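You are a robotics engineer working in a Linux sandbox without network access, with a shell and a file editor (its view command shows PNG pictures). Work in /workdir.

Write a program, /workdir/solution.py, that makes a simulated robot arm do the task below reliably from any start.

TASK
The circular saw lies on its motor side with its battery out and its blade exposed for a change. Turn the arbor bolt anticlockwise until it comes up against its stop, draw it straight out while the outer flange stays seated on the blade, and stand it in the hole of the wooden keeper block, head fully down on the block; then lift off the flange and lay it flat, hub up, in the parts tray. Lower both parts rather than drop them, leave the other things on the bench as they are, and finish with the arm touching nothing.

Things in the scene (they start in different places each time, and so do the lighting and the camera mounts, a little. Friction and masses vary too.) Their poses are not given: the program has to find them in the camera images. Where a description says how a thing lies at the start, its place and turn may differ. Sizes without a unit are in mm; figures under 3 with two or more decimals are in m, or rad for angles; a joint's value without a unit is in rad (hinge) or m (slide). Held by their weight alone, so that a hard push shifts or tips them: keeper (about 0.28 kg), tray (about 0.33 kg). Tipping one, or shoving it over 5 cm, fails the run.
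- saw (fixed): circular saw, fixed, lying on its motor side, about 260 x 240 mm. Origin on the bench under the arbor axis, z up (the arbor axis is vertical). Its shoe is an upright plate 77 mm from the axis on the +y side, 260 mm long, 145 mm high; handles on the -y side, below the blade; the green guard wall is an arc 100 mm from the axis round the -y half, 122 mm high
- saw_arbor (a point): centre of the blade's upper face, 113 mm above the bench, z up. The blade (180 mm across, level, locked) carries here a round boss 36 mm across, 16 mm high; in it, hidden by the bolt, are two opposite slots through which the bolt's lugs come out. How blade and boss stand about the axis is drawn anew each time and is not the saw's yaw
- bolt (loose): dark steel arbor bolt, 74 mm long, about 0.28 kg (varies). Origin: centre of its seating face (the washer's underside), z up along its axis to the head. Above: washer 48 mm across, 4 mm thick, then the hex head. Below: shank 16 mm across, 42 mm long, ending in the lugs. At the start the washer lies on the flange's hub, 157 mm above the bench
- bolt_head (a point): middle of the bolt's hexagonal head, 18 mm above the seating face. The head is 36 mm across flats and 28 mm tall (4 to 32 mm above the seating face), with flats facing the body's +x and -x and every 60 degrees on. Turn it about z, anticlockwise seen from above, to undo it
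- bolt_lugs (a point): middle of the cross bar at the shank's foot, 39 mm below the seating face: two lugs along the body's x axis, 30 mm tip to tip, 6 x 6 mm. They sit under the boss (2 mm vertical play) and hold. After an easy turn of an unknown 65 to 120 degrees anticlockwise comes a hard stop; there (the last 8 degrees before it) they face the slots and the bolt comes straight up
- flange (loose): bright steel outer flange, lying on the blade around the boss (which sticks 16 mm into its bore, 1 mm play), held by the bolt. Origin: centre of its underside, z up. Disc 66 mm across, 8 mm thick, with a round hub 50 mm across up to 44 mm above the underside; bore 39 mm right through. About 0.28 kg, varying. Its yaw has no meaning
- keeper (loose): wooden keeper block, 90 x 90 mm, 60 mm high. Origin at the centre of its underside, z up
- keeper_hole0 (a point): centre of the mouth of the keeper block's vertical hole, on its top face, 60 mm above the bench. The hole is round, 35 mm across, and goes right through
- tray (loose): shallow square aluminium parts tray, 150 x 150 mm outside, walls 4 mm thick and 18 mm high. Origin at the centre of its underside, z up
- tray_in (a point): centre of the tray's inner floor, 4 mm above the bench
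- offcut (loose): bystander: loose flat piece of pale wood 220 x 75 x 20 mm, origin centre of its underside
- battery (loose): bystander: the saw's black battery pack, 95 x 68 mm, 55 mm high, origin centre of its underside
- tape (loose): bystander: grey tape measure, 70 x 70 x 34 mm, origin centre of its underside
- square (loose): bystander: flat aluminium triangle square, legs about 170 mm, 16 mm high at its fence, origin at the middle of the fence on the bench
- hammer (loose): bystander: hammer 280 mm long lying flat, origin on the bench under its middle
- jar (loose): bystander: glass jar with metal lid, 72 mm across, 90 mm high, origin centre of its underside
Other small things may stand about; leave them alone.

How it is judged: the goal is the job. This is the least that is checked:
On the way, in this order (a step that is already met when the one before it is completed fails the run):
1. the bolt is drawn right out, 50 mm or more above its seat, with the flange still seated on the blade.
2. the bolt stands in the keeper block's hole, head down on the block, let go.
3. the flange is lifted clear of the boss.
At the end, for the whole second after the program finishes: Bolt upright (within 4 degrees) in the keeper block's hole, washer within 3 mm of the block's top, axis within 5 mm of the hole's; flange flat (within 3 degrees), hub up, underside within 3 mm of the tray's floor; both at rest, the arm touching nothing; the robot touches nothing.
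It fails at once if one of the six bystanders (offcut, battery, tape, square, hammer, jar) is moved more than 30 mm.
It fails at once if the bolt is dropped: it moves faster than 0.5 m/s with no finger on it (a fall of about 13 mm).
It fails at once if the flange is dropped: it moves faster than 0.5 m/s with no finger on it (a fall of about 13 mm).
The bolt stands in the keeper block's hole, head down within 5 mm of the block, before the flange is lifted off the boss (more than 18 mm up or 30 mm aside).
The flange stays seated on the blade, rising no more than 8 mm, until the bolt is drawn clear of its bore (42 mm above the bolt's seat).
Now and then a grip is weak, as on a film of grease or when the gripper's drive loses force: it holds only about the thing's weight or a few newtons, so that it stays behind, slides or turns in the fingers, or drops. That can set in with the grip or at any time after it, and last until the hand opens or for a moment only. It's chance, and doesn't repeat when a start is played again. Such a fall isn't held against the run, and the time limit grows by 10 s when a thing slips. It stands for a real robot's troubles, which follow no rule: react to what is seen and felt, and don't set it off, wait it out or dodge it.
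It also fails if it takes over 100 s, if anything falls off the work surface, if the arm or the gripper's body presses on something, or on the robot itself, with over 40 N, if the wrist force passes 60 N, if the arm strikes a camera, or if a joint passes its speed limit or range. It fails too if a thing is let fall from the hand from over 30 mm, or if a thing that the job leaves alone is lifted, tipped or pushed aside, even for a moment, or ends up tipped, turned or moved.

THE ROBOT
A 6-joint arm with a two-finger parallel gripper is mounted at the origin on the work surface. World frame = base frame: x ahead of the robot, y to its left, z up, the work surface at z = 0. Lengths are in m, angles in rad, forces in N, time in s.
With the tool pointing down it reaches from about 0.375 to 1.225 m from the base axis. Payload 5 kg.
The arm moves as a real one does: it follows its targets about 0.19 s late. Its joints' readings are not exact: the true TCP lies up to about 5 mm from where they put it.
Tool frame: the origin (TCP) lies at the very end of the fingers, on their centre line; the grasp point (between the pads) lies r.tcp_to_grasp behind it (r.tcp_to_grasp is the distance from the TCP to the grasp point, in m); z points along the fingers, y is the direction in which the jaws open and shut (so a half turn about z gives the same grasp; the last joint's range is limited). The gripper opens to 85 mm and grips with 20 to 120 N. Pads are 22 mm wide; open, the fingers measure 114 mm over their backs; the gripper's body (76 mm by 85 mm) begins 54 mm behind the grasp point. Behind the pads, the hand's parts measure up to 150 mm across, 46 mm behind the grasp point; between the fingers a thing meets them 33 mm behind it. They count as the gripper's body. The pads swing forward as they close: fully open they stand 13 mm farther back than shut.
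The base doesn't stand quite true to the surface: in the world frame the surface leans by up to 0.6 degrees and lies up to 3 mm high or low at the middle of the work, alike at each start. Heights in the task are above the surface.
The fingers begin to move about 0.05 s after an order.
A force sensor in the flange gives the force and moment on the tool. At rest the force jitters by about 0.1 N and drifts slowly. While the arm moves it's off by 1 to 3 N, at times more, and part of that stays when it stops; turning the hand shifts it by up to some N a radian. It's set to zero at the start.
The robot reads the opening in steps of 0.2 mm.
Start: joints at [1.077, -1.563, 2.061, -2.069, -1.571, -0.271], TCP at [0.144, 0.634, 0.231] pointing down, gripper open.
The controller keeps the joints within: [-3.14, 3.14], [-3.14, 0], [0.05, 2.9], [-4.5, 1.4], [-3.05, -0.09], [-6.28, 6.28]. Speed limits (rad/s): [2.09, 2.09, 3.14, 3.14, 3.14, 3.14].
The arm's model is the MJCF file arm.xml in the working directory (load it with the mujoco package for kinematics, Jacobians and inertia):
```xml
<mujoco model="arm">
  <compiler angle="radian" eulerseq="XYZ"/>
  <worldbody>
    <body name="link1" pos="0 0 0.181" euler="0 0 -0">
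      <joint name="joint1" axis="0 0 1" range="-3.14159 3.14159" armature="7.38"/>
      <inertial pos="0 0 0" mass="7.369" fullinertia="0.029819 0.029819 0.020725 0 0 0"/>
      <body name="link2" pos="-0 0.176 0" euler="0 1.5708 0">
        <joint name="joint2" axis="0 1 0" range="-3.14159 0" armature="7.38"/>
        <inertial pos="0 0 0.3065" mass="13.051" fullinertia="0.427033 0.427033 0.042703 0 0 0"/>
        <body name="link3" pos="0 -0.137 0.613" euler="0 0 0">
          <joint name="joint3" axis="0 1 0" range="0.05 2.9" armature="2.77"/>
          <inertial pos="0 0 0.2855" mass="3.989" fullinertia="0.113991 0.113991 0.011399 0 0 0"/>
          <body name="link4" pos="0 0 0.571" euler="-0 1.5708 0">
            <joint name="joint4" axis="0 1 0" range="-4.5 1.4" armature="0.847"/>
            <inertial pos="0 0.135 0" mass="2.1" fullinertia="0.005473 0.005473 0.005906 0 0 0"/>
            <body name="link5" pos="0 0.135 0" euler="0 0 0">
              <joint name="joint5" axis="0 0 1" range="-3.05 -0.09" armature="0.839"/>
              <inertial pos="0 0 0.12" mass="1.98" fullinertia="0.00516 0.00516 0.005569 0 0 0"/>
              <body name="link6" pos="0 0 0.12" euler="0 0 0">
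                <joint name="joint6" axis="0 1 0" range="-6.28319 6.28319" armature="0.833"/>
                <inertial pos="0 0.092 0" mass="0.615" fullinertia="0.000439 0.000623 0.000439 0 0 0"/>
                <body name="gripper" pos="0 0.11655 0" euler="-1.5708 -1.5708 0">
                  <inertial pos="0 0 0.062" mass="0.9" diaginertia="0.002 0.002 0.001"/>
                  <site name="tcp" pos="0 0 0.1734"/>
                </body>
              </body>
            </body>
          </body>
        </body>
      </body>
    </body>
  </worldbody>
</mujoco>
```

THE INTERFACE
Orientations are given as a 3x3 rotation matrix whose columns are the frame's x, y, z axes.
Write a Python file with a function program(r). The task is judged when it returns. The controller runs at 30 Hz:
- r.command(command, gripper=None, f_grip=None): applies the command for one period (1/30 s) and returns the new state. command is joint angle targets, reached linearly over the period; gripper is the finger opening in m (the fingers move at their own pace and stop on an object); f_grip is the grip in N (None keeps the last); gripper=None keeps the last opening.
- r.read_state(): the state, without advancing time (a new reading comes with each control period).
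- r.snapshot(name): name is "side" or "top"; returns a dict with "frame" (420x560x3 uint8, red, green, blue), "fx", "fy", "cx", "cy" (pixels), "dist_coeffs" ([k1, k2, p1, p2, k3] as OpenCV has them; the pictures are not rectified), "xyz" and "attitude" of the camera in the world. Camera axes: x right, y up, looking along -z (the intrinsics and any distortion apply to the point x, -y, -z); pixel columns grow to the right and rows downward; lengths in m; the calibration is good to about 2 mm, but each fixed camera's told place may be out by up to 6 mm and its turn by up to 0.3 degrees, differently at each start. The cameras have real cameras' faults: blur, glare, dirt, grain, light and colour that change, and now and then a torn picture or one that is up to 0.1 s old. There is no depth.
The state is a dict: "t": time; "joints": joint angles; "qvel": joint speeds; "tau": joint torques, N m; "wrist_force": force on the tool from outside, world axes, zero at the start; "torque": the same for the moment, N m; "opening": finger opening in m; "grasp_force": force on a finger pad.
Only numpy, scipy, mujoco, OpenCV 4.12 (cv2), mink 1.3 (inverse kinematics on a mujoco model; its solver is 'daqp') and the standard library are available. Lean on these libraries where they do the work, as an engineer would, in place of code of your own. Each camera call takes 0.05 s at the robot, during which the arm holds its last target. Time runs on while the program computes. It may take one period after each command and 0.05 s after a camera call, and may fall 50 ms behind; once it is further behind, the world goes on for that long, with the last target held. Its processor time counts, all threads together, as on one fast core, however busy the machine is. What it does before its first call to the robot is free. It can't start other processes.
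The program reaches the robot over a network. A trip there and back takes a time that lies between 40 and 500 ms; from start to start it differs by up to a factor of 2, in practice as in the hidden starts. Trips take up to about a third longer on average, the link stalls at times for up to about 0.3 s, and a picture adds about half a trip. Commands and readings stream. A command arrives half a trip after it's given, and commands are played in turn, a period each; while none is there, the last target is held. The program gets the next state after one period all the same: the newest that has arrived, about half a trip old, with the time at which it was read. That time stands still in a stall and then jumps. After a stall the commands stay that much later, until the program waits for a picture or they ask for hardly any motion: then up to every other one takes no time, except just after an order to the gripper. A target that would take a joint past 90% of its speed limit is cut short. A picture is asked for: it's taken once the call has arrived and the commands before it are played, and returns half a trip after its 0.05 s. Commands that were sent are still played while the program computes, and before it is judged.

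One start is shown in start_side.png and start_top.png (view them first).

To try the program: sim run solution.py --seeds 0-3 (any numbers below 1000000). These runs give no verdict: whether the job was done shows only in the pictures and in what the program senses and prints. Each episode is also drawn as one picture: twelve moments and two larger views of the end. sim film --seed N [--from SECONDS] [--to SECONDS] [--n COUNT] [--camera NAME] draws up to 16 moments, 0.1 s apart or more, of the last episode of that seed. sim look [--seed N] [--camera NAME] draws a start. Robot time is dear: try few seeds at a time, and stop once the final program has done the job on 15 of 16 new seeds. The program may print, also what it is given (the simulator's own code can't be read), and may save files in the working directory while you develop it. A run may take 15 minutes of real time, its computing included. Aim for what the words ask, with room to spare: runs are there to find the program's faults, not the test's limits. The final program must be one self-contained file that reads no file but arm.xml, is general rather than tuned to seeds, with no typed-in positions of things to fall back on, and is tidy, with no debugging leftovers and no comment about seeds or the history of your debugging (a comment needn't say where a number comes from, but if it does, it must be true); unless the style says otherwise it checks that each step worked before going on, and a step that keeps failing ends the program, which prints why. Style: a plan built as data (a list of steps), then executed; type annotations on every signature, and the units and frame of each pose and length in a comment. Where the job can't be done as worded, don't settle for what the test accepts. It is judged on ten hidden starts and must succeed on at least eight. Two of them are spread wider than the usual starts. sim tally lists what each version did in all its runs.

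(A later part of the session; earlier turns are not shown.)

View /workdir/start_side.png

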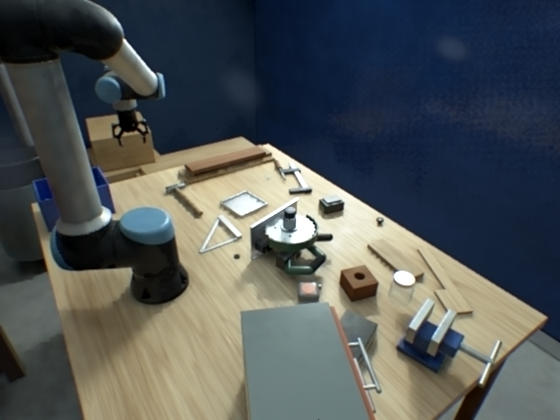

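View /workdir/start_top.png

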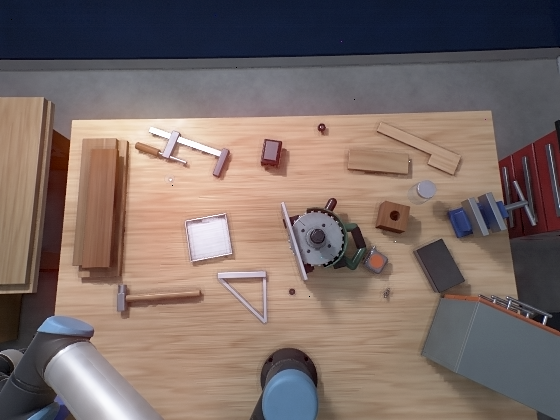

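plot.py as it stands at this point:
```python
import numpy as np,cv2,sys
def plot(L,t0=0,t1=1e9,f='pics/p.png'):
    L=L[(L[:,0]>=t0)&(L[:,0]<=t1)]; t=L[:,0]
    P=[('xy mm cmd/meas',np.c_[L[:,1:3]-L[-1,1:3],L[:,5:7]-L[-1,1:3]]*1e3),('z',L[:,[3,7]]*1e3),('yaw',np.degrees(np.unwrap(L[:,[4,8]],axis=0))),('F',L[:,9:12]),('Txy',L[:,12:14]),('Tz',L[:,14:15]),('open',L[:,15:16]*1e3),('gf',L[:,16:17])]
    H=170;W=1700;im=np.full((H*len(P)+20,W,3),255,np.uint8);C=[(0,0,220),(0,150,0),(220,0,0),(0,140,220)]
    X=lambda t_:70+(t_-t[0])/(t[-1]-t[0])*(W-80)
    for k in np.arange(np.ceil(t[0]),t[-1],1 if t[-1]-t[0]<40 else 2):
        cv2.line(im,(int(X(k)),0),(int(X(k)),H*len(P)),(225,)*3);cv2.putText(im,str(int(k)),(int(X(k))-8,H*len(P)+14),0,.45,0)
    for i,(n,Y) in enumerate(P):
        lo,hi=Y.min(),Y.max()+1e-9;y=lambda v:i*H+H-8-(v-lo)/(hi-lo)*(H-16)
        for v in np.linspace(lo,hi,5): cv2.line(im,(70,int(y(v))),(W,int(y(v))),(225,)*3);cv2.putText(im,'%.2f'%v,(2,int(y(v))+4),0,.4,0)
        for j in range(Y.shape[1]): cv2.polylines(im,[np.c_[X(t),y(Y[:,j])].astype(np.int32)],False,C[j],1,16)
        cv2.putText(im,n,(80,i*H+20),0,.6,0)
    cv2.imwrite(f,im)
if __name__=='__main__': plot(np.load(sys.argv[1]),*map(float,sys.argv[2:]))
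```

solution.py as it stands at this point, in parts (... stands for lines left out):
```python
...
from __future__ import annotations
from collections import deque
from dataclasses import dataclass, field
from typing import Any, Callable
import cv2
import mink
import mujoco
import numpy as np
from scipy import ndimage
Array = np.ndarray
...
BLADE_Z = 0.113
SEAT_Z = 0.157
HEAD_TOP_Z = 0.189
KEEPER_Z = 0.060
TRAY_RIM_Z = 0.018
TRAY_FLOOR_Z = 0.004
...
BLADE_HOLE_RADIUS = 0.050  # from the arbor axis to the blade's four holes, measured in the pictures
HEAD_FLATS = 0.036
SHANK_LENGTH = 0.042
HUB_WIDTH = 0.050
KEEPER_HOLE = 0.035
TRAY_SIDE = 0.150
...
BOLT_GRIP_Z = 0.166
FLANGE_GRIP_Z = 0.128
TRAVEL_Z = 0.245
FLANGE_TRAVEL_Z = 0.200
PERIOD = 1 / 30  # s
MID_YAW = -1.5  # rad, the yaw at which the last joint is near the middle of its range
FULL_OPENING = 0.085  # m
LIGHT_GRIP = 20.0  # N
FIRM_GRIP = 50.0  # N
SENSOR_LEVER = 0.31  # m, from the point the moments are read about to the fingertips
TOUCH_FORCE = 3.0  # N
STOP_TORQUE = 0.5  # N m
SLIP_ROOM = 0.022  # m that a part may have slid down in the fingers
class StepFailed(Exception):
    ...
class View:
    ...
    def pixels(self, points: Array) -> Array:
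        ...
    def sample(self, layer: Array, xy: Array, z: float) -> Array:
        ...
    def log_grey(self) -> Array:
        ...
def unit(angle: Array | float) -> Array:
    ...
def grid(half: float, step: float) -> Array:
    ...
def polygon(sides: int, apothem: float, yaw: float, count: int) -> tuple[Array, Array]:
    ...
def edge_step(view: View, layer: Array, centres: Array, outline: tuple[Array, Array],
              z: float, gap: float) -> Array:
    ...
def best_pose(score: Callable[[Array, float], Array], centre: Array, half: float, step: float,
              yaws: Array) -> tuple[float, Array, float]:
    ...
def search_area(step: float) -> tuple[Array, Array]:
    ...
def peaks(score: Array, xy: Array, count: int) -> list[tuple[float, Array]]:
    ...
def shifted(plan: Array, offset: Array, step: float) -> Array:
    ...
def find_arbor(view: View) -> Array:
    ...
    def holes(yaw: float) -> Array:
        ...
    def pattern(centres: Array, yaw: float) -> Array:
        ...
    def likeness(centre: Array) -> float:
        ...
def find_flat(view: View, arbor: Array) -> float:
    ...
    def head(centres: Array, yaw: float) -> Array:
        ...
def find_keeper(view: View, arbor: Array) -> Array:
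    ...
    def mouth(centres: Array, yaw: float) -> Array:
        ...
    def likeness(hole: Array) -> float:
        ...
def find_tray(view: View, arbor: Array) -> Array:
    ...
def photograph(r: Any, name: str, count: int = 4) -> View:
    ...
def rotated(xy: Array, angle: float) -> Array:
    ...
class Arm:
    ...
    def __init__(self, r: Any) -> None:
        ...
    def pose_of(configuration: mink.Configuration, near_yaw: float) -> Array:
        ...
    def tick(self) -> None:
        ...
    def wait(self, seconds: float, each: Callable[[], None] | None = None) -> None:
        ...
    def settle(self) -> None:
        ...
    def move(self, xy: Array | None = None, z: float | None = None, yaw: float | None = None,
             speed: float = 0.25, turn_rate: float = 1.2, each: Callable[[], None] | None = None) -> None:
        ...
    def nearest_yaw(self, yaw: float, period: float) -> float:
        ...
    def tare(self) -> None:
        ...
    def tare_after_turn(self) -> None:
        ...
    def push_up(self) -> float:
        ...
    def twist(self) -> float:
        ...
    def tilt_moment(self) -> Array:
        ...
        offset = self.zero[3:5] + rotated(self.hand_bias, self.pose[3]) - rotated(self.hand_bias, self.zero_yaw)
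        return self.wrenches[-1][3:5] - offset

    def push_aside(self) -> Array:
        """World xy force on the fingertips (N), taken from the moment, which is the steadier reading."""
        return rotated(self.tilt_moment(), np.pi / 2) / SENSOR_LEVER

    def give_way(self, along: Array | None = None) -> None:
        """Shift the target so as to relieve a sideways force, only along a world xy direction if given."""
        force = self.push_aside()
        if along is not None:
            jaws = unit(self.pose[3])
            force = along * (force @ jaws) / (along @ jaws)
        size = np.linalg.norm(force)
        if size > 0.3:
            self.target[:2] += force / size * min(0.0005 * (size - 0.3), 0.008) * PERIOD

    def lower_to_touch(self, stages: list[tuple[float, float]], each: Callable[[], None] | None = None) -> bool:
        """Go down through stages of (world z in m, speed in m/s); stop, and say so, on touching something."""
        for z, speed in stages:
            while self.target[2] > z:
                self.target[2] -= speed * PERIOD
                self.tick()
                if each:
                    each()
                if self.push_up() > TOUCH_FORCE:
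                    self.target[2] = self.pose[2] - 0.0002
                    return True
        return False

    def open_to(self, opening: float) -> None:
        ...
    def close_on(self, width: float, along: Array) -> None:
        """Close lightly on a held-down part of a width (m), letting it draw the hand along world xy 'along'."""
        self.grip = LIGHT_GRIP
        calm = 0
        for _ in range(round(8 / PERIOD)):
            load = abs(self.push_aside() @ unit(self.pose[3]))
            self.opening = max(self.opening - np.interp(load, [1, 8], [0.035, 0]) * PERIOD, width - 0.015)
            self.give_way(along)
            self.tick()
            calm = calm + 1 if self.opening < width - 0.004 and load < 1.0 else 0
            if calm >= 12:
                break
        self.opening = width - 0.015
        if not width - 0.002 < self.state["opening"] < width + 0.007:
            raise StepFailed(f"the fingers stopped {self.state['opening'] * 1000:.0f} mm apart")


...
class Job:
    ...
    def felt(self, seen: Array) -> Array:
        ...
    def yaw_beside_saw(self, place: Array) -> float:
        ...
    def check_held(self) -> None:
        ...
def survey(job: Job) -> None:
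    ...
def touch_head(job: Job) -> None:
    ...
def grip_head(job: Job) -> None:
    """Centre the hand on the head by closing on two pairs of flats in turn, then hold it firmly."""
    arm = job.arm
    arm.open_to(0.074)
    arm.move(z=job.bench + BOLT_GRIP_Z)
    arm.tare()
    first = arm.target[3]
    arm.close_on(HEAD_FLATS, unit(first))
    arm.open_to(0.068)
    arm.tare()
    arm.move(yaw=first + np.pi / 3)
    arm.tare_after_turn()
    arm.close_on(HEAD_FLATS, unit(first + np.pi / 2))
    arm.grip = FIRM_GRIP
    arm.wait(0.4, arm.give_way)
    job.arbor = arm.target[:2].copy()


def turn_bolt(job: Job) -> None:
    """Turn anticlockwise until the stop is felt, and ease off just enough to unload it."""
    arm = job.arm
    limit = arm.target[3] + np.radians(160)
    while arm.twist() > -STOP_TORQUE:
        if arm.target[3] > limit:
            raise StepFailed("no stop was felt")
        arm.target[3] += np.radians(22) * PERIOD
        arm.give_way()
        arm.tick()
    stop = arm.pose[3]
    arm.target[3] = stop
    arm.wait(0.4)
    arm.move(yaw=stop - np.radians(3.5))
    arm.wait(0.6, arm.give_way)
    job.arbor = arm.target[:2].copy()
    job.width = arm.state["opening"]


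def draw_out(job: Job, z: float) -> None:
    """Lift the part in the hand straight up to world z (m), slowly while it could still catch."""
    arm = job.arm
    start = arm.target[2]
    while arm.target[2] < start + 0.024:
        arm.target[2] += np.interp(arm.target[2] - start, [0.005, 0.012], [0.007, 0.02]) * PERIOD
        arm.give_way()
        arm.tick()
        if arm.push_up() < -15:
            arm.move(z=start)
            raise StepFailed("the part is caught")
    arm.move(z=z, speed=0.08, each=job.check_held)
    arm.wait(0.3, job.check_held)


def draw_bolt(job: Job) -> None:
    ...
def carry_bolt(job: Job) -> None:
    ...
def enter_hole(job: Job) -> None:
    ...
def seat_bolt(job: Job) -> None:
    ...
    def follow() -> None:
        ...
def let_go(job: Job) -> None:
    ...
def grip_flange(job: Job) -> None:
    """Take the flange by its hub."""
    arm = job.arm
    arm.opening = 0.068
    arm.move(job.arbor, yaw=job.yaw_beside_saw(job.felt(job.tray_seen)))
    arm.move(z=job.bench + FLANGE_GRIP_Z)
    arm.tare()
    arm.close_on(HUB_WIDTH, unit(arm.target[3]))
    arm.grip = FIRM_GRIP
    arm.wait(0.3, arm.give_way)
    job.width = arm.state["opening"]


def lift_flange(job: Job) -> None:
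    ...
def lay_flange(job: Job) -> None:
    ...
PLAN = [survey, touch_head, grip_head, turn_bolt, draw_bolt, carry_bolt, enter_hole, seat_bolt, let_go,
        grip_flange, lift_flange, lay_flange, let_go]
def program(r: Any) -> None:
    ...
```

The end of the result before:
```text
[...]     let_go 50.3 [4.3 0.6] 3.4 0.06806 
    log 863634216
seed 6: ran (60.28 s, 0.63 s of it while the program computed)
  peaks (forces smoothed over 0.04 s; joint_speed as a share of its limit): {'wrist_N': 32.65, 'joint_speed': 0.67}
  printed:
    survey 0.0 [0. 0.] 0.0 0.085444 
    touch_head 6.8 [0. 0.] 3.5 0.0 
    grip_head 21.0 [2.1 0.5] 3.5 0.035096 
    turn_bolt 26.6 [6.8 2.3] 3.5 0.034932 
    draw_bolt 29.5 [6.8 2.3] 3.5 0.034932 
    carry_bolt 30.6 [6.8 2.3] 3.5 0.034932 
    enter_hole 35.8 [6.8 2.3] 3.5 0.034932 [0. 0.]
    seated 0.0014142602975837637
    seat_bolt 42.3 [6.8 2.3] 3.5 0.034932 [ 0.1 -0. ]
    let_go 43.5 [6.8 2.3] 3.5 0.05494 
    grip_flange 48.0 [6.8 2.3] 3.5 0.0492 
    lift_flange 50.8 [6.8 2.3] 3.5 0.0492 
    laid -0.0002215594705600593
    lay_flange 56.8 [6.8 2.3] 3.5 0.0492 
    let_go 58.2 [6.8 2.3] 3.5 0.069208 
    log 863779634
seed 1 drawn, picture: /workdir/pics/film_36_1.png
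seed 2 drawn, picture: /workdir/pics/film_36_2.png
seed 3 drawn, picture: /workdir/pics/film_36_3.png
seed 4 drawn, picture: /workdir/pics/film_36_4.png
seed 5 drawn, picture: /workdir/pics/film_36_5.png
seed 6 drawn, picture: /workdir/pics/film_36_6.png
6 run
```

```bash
cd /workdir; python plot.py data/L858846469.npy 7 30; cp pics/p.png pics/p1.png;  python plot.py data/L859140120.npy 7 30;cp pics/p.png pics/p2.png; python plot.py data/L858846469.npy 33 46
```

View /workdir/pics/p1.png

View /workdir/pics/p2.png

View /workdir/pics/p.png

View /workdir/pics/film_36_4.png

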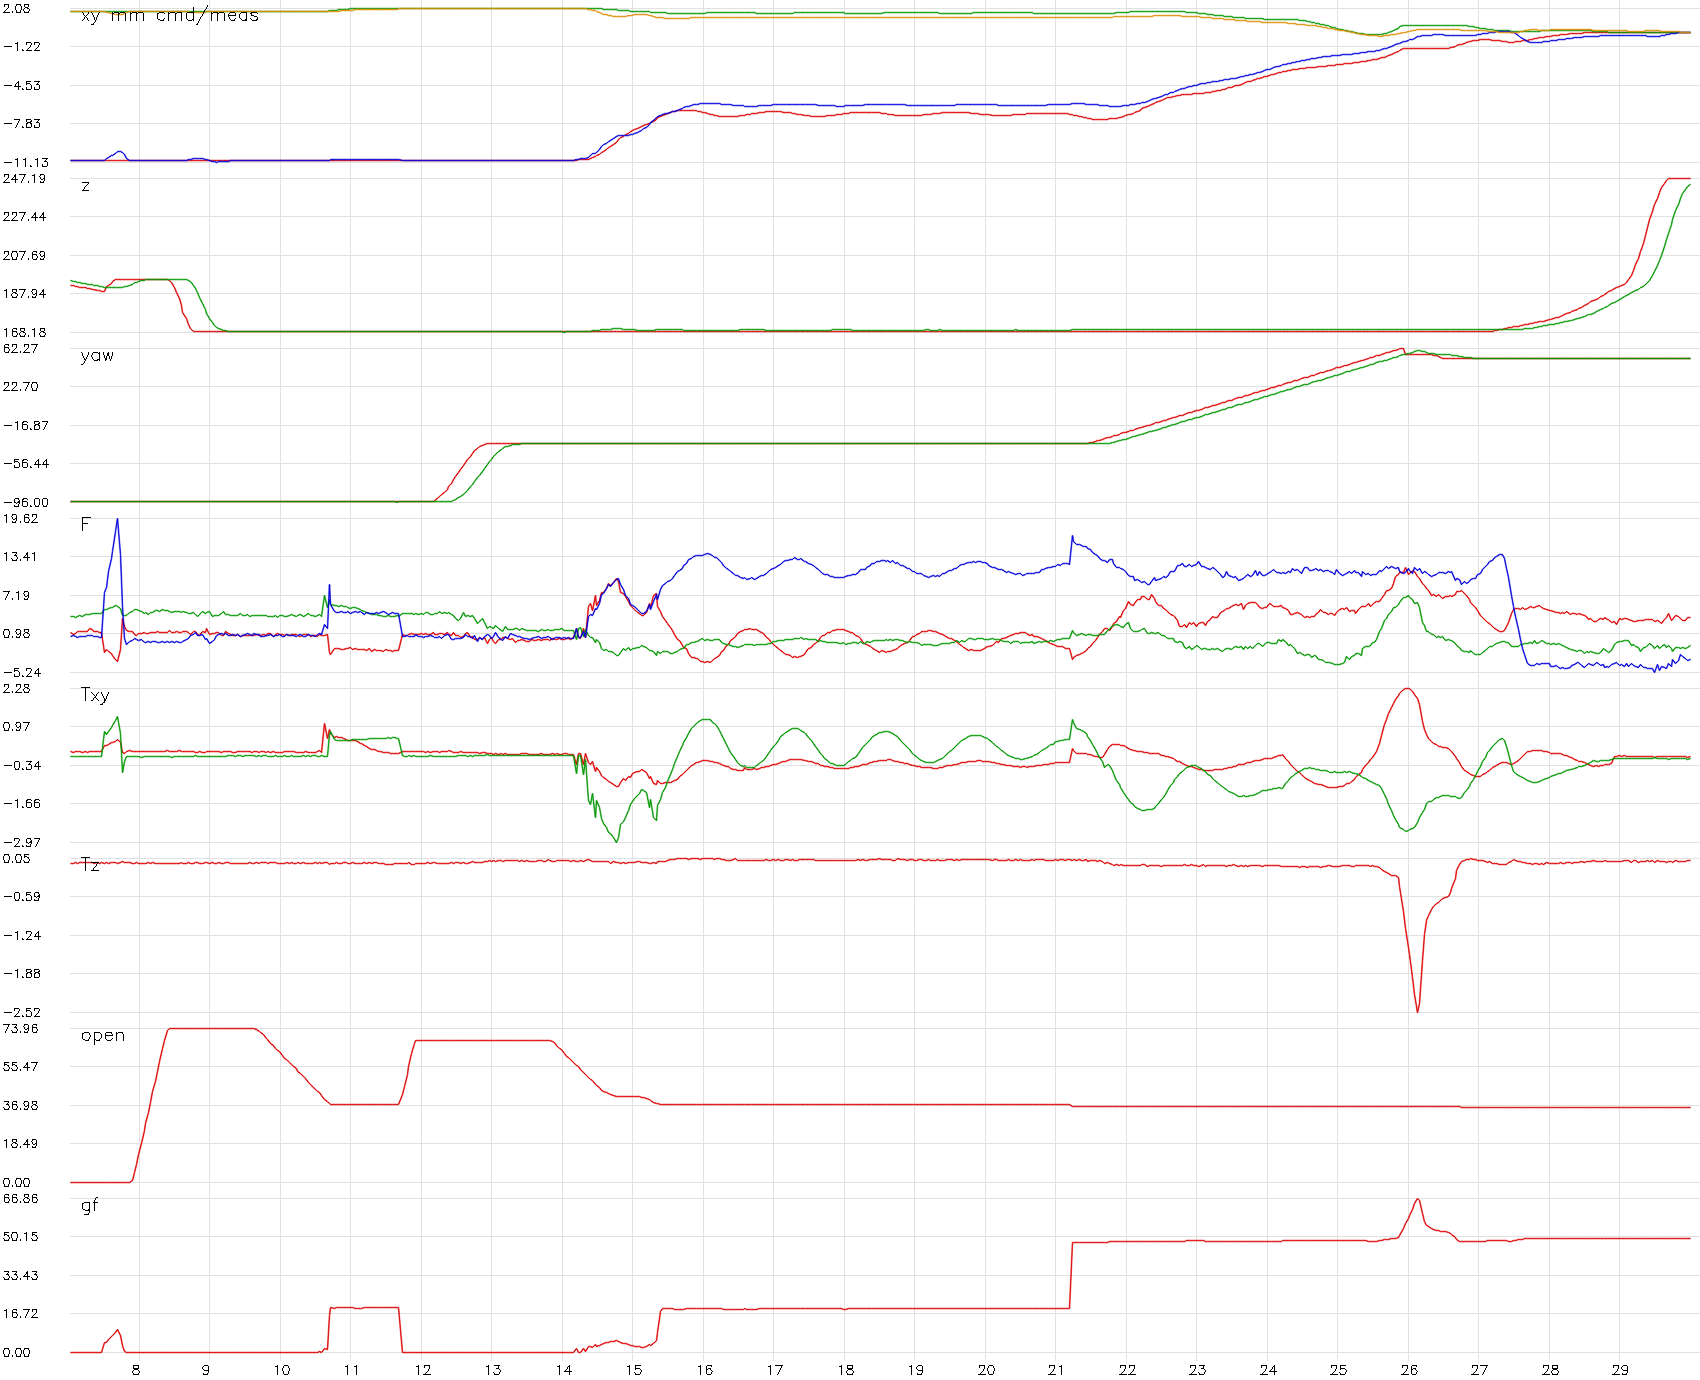

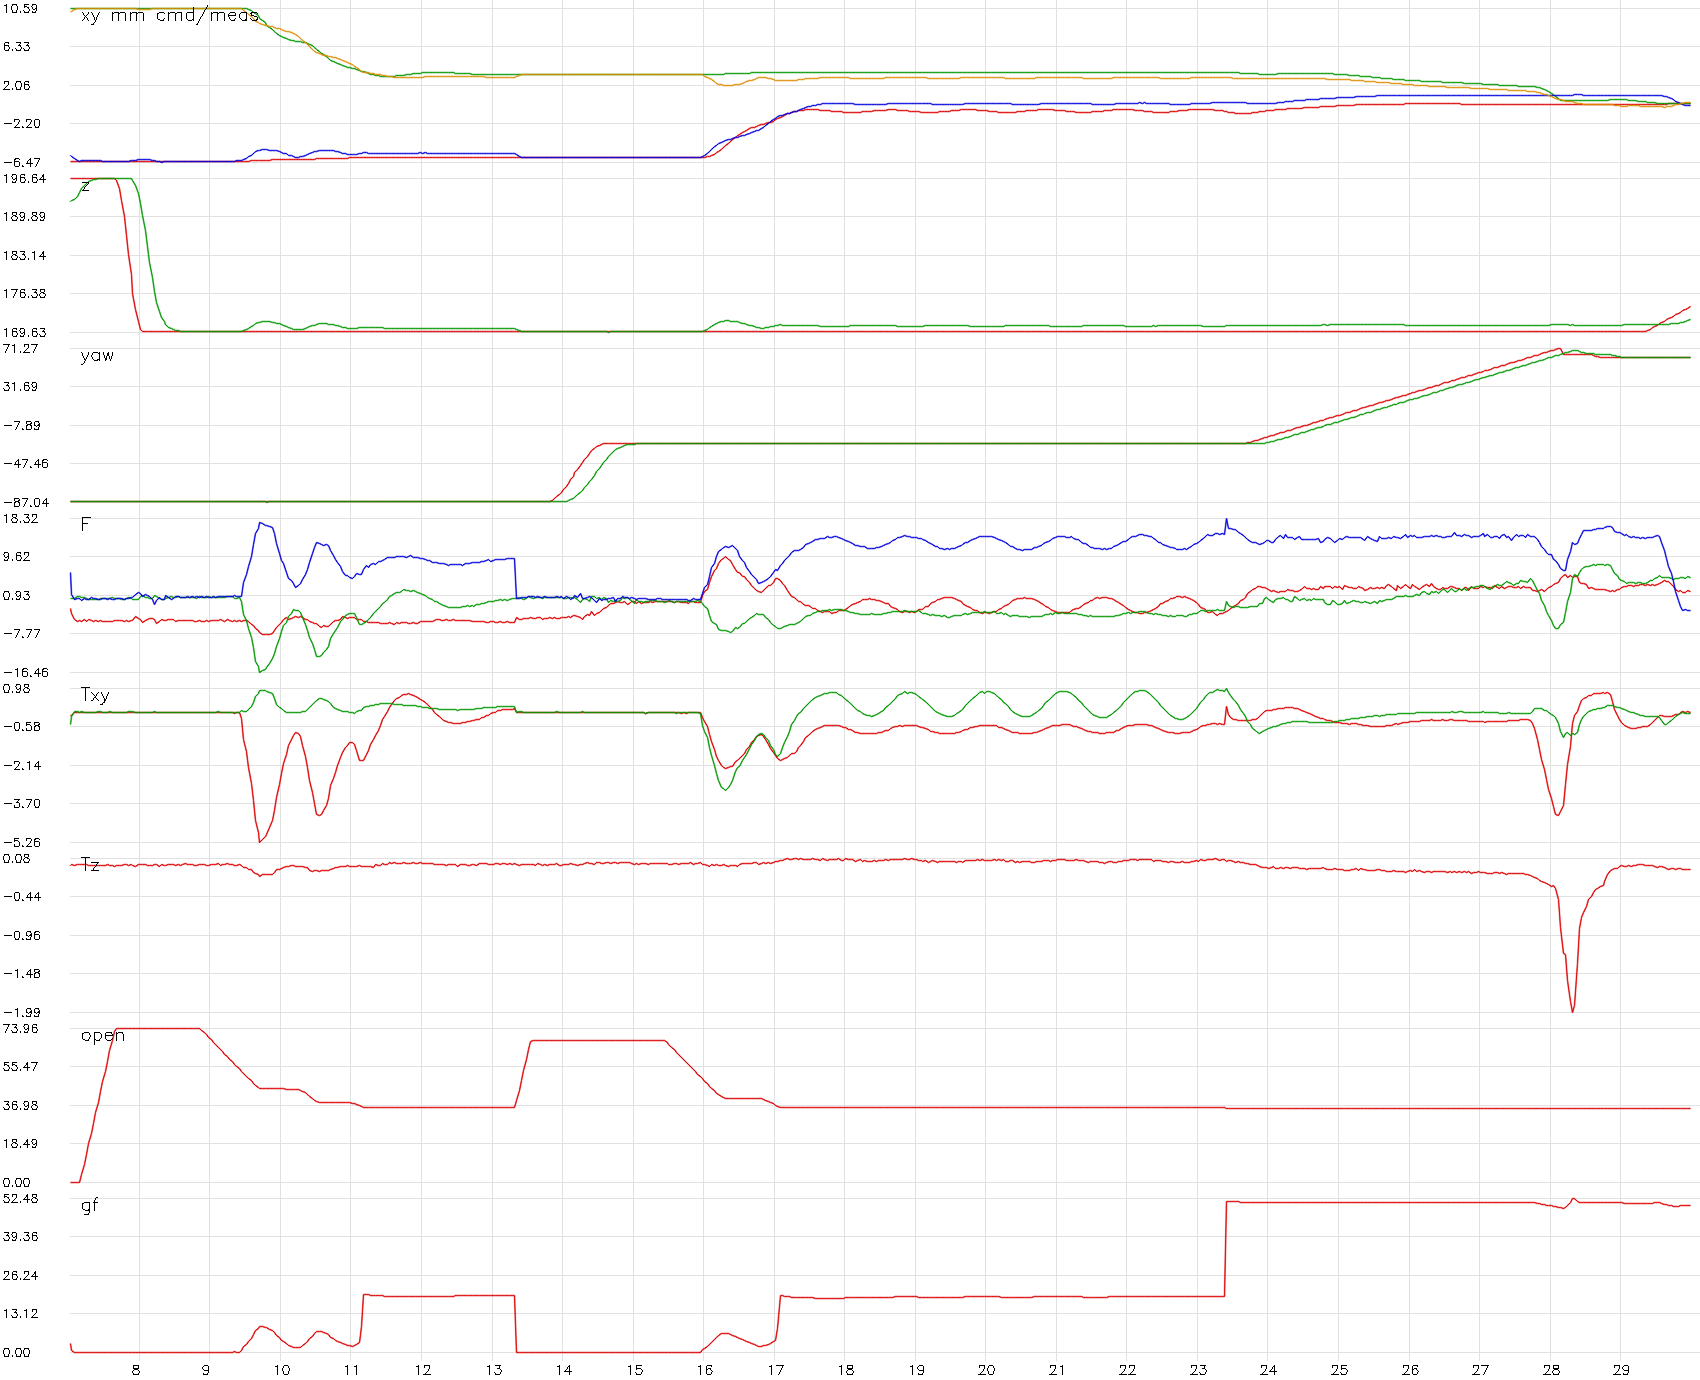

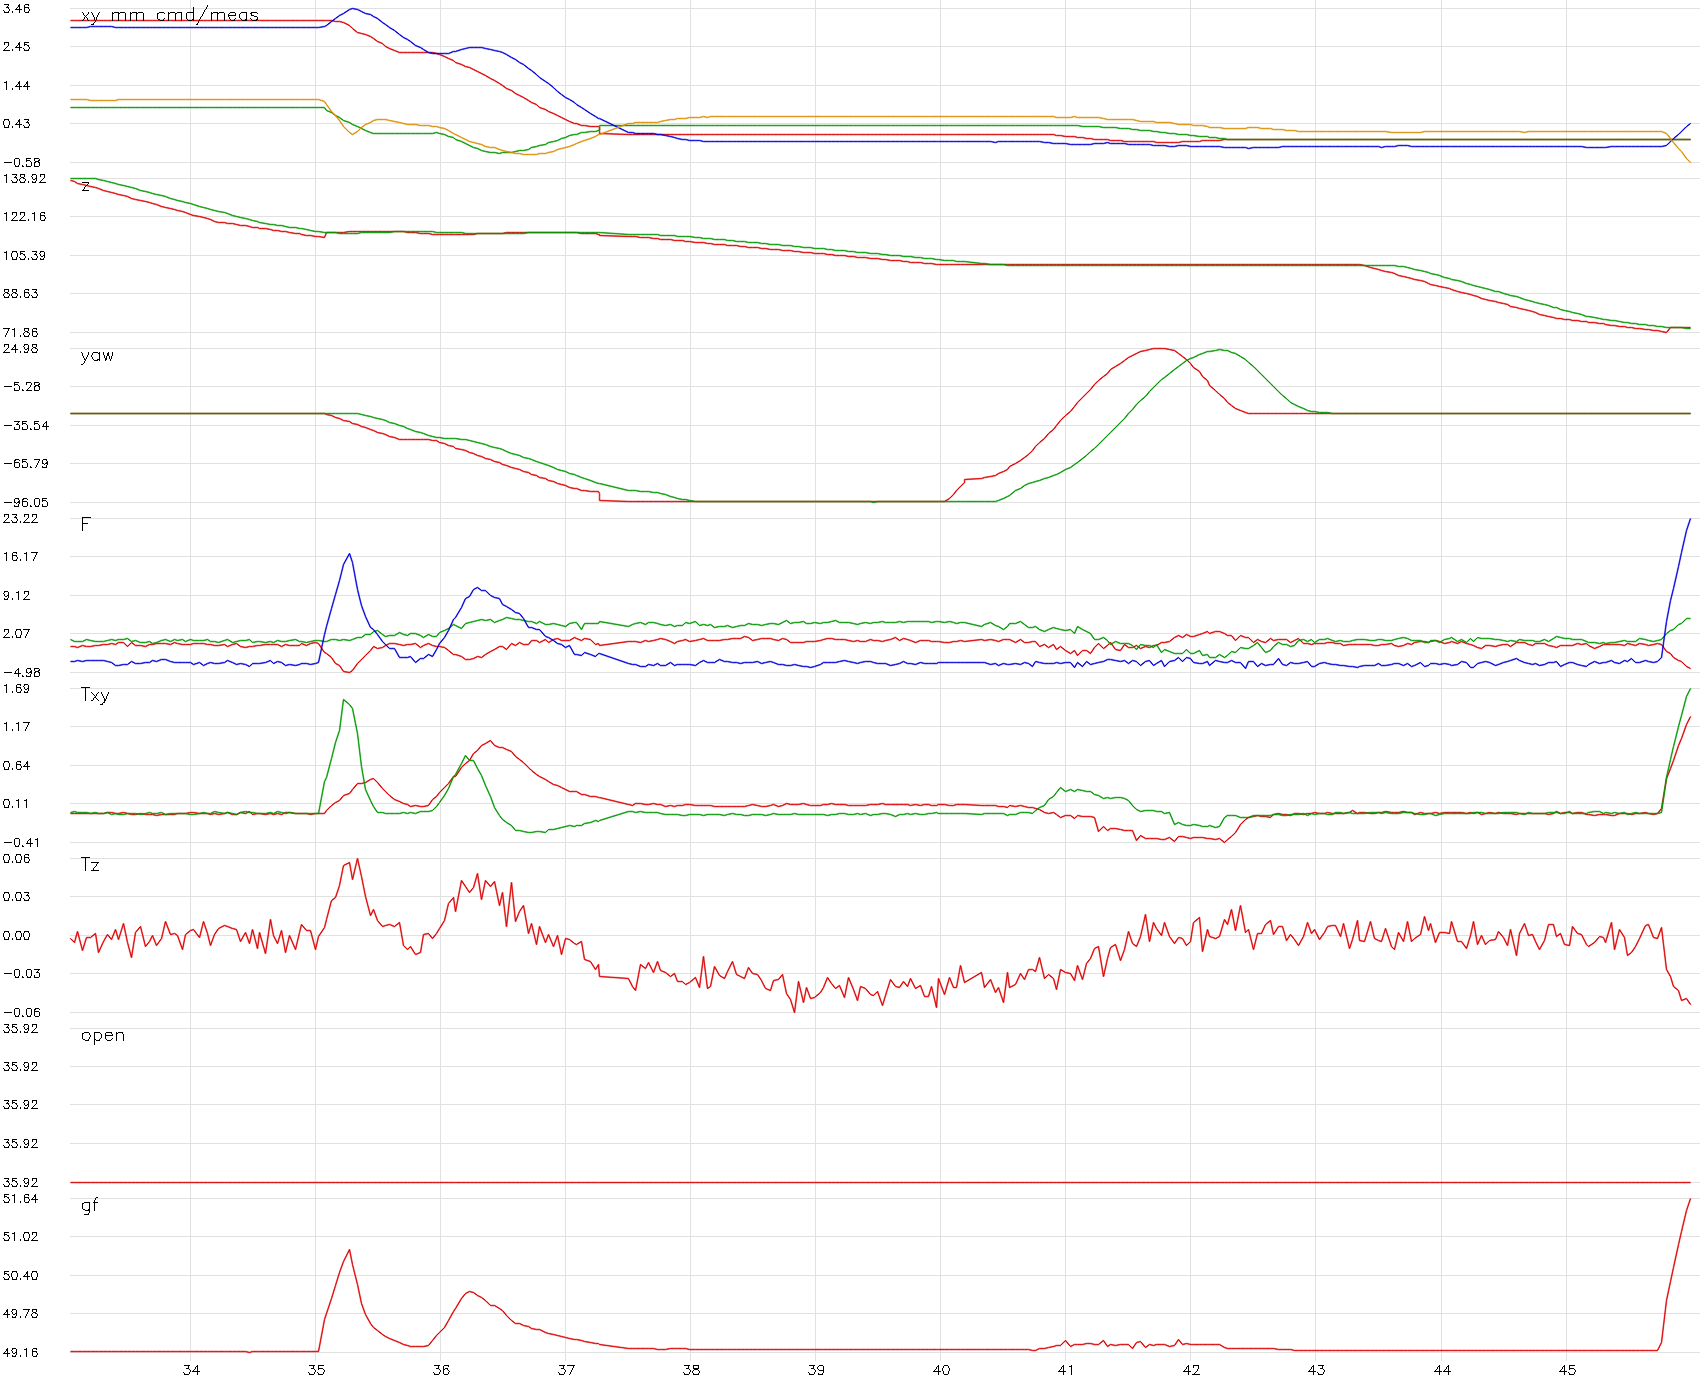

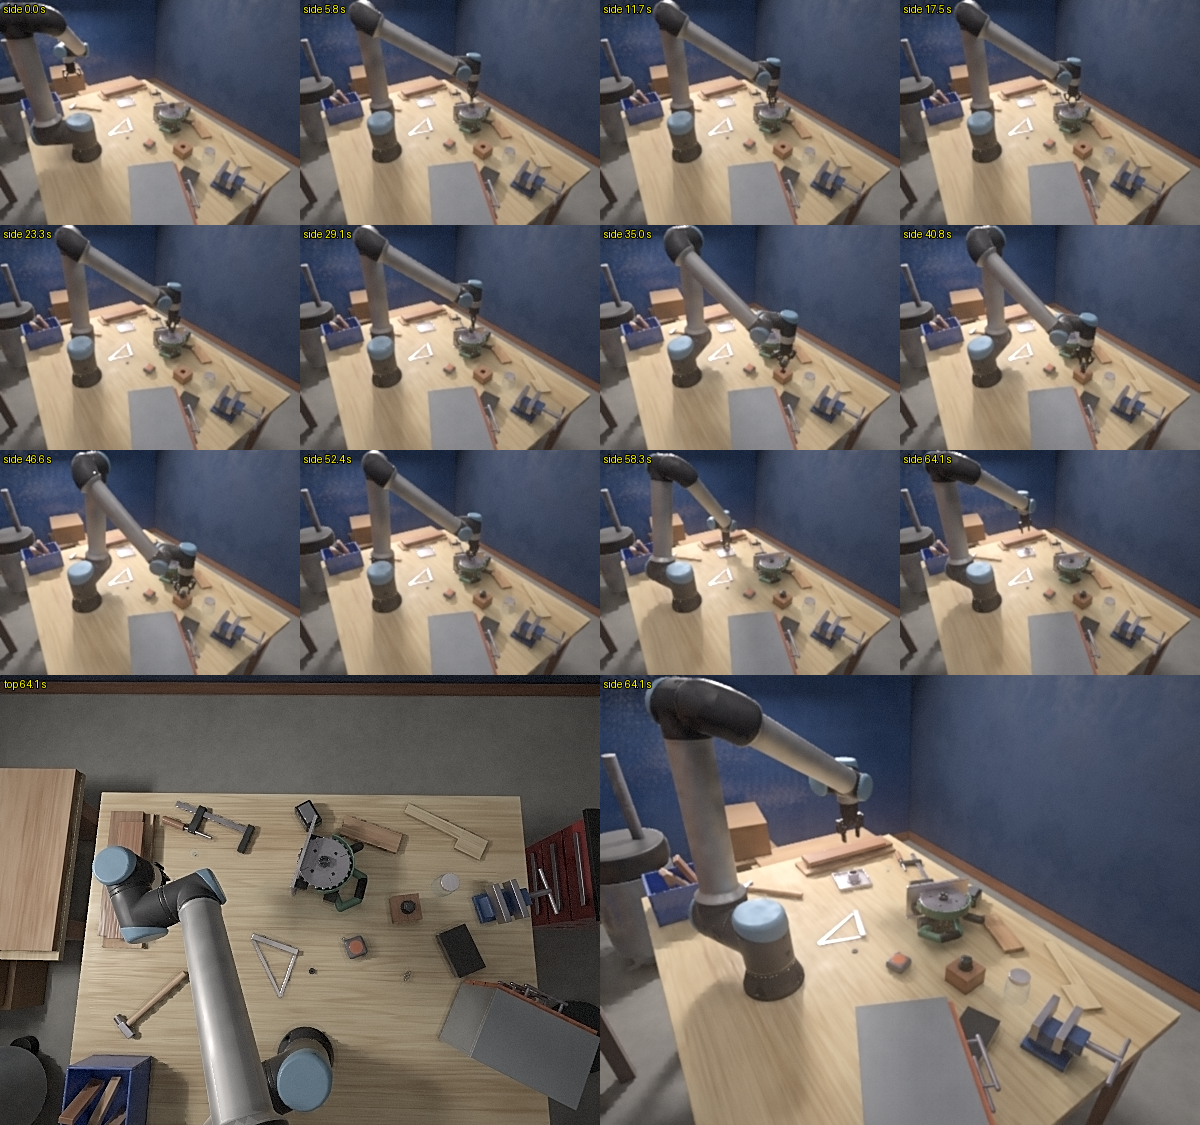

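```bash
cd /workdir; python - <<'E'
s=open('solution.py').read()
a=s.index('    def give_way'); b=s.index('    def lower_to_touch')
s=s[:a]+'''    def give_way(self, along: Array | None = None, softness: float = 0.00022) -> None:
        """Yield to a sideways force at softness (m/s per N), only along a world xy direction if given."""
        force = self.push_aside()
        if along is not None:
            jaws = unit(self.pose[3])
            force = along * (force @ jaws) / (along @ jaws)
        size = np.linalg.norm(force)
        if size > 0.2:
            self.target[:2] += force / size * min(softness * (size - 0.2), 0.008) * PERIOD

    def ease(self, along: Array | None = None, softness: float = 0.00022) -> None:
        """Give way sideways, and upward too, so as not to press a gripped part on to its seat."""
        self.give_way(along, softness)
        self.target[2] += 0.00011 * np.clip(self.push_up(), -15, 15) * PERIOD

'''+s[b:]
s=s.replace("""            self.give_way(along)
            self.tick()
            calm""","""            self.ease(along, 0.0005 if self.state["grasp_force"] < 0.6 * LIGHT_GRIP else 0.00022)
            self.tick()
            calm""")
s=s.replace("arm.wait(0.4, arm.give_way)","arm.wait(0.4, arm.ease)").replace("arm.wait(0.6, arm.give_way)","arm.wait(0.6, arm.ease)").replace("arm.wait(0.3, arm.give_way)","arm.wait(0.3, arm.ease)")
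s=s.replace("""* PERIOD
        arm.give_way()
        arm.tick()
    stop""","""* PERIOD
        arm.ease()
        arm.tick()
    stop""")
open('solution.py','w').write(s)
E
cat > exp3.py <<'E'

def program(r):
    job=Job(Arm(r)); arm=job.arm; survey(job); touch_head(job)
    arm.open_to(.074); z=job.bench+BOLT_GRIP_Z; arm.move(z=z); y0=arm.target[3]
    for k in (0,1,2,0,1):
        arm.move(z=z,yaw=y0+k*np.pi/3); arm.tare(); u=unit(arm.target[3]); arm.close_on(.036,u)
        print(k,round(arm.state['t'],1),u.round(2),((arm.target[:2]-job.arbor_seen)*1e3).round(2),'along',((arm.target[:2]-job.arbor_seen)@u*1e3).round(2),arm.state['opening'],arm.target[2]-z)
        if k==1 and arm.state['t']>24: break
        arm.open_to(.066)
    arm.grip=50; arm.wait(.5,arm.ease)
    c=arm.target[:2].copy()
    def ez(): arm.target[2]+=0.00011*arm.push_up()*PERIOD
    for d in (u,rotated(u,np.pi/2)):
        for s in (1,-1,0): arm.move(c+s*.003*d,speed=.003,each=ez)
E
cat solution.py exp3.py wrap.py > e.py; sim run e.py --seeds 4 | tee o.txt; python plot.py data/L$(grep -oP 'log \K\d+' o.txt).npy 8
```

View /workdir/pics/p.png

```text
seed 4: ran (37.94 s, 0.6 s of it while the program computed)
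  peaks (forces smoothed over 0.04 s; joint_speed as a share of its limit): {'wrist_N': 22.63, 'joint_speed': 0.59}
  printed:
    0 11.8 [-0.1  -0.99] [0.02 0.21] along -0.21 0.037392 0.0002736695331808092
    1 16.2 [ 0.81 -0.59] [ 3.04 -1.98] along 3.62 0.037228 0.0011614510990541893
    2 20.5 [0.91 0.41] [ 7.06 -0.19] along 6.37 0.037064 0.0011688027456794314
    0 24.7 [-0.1  -0.99] [ 7.06 -0.17] along -0.57 0.0369 6.725807925811456e-05
    1 28.0 [ 0.81 -0.59] [ 7.07 -0.17] along 5.81 0.035588 0.00010533461793260646
    log 872976371
seed 4 drawn, picture: /workdir/pics/film_37_4.png
1 run
```

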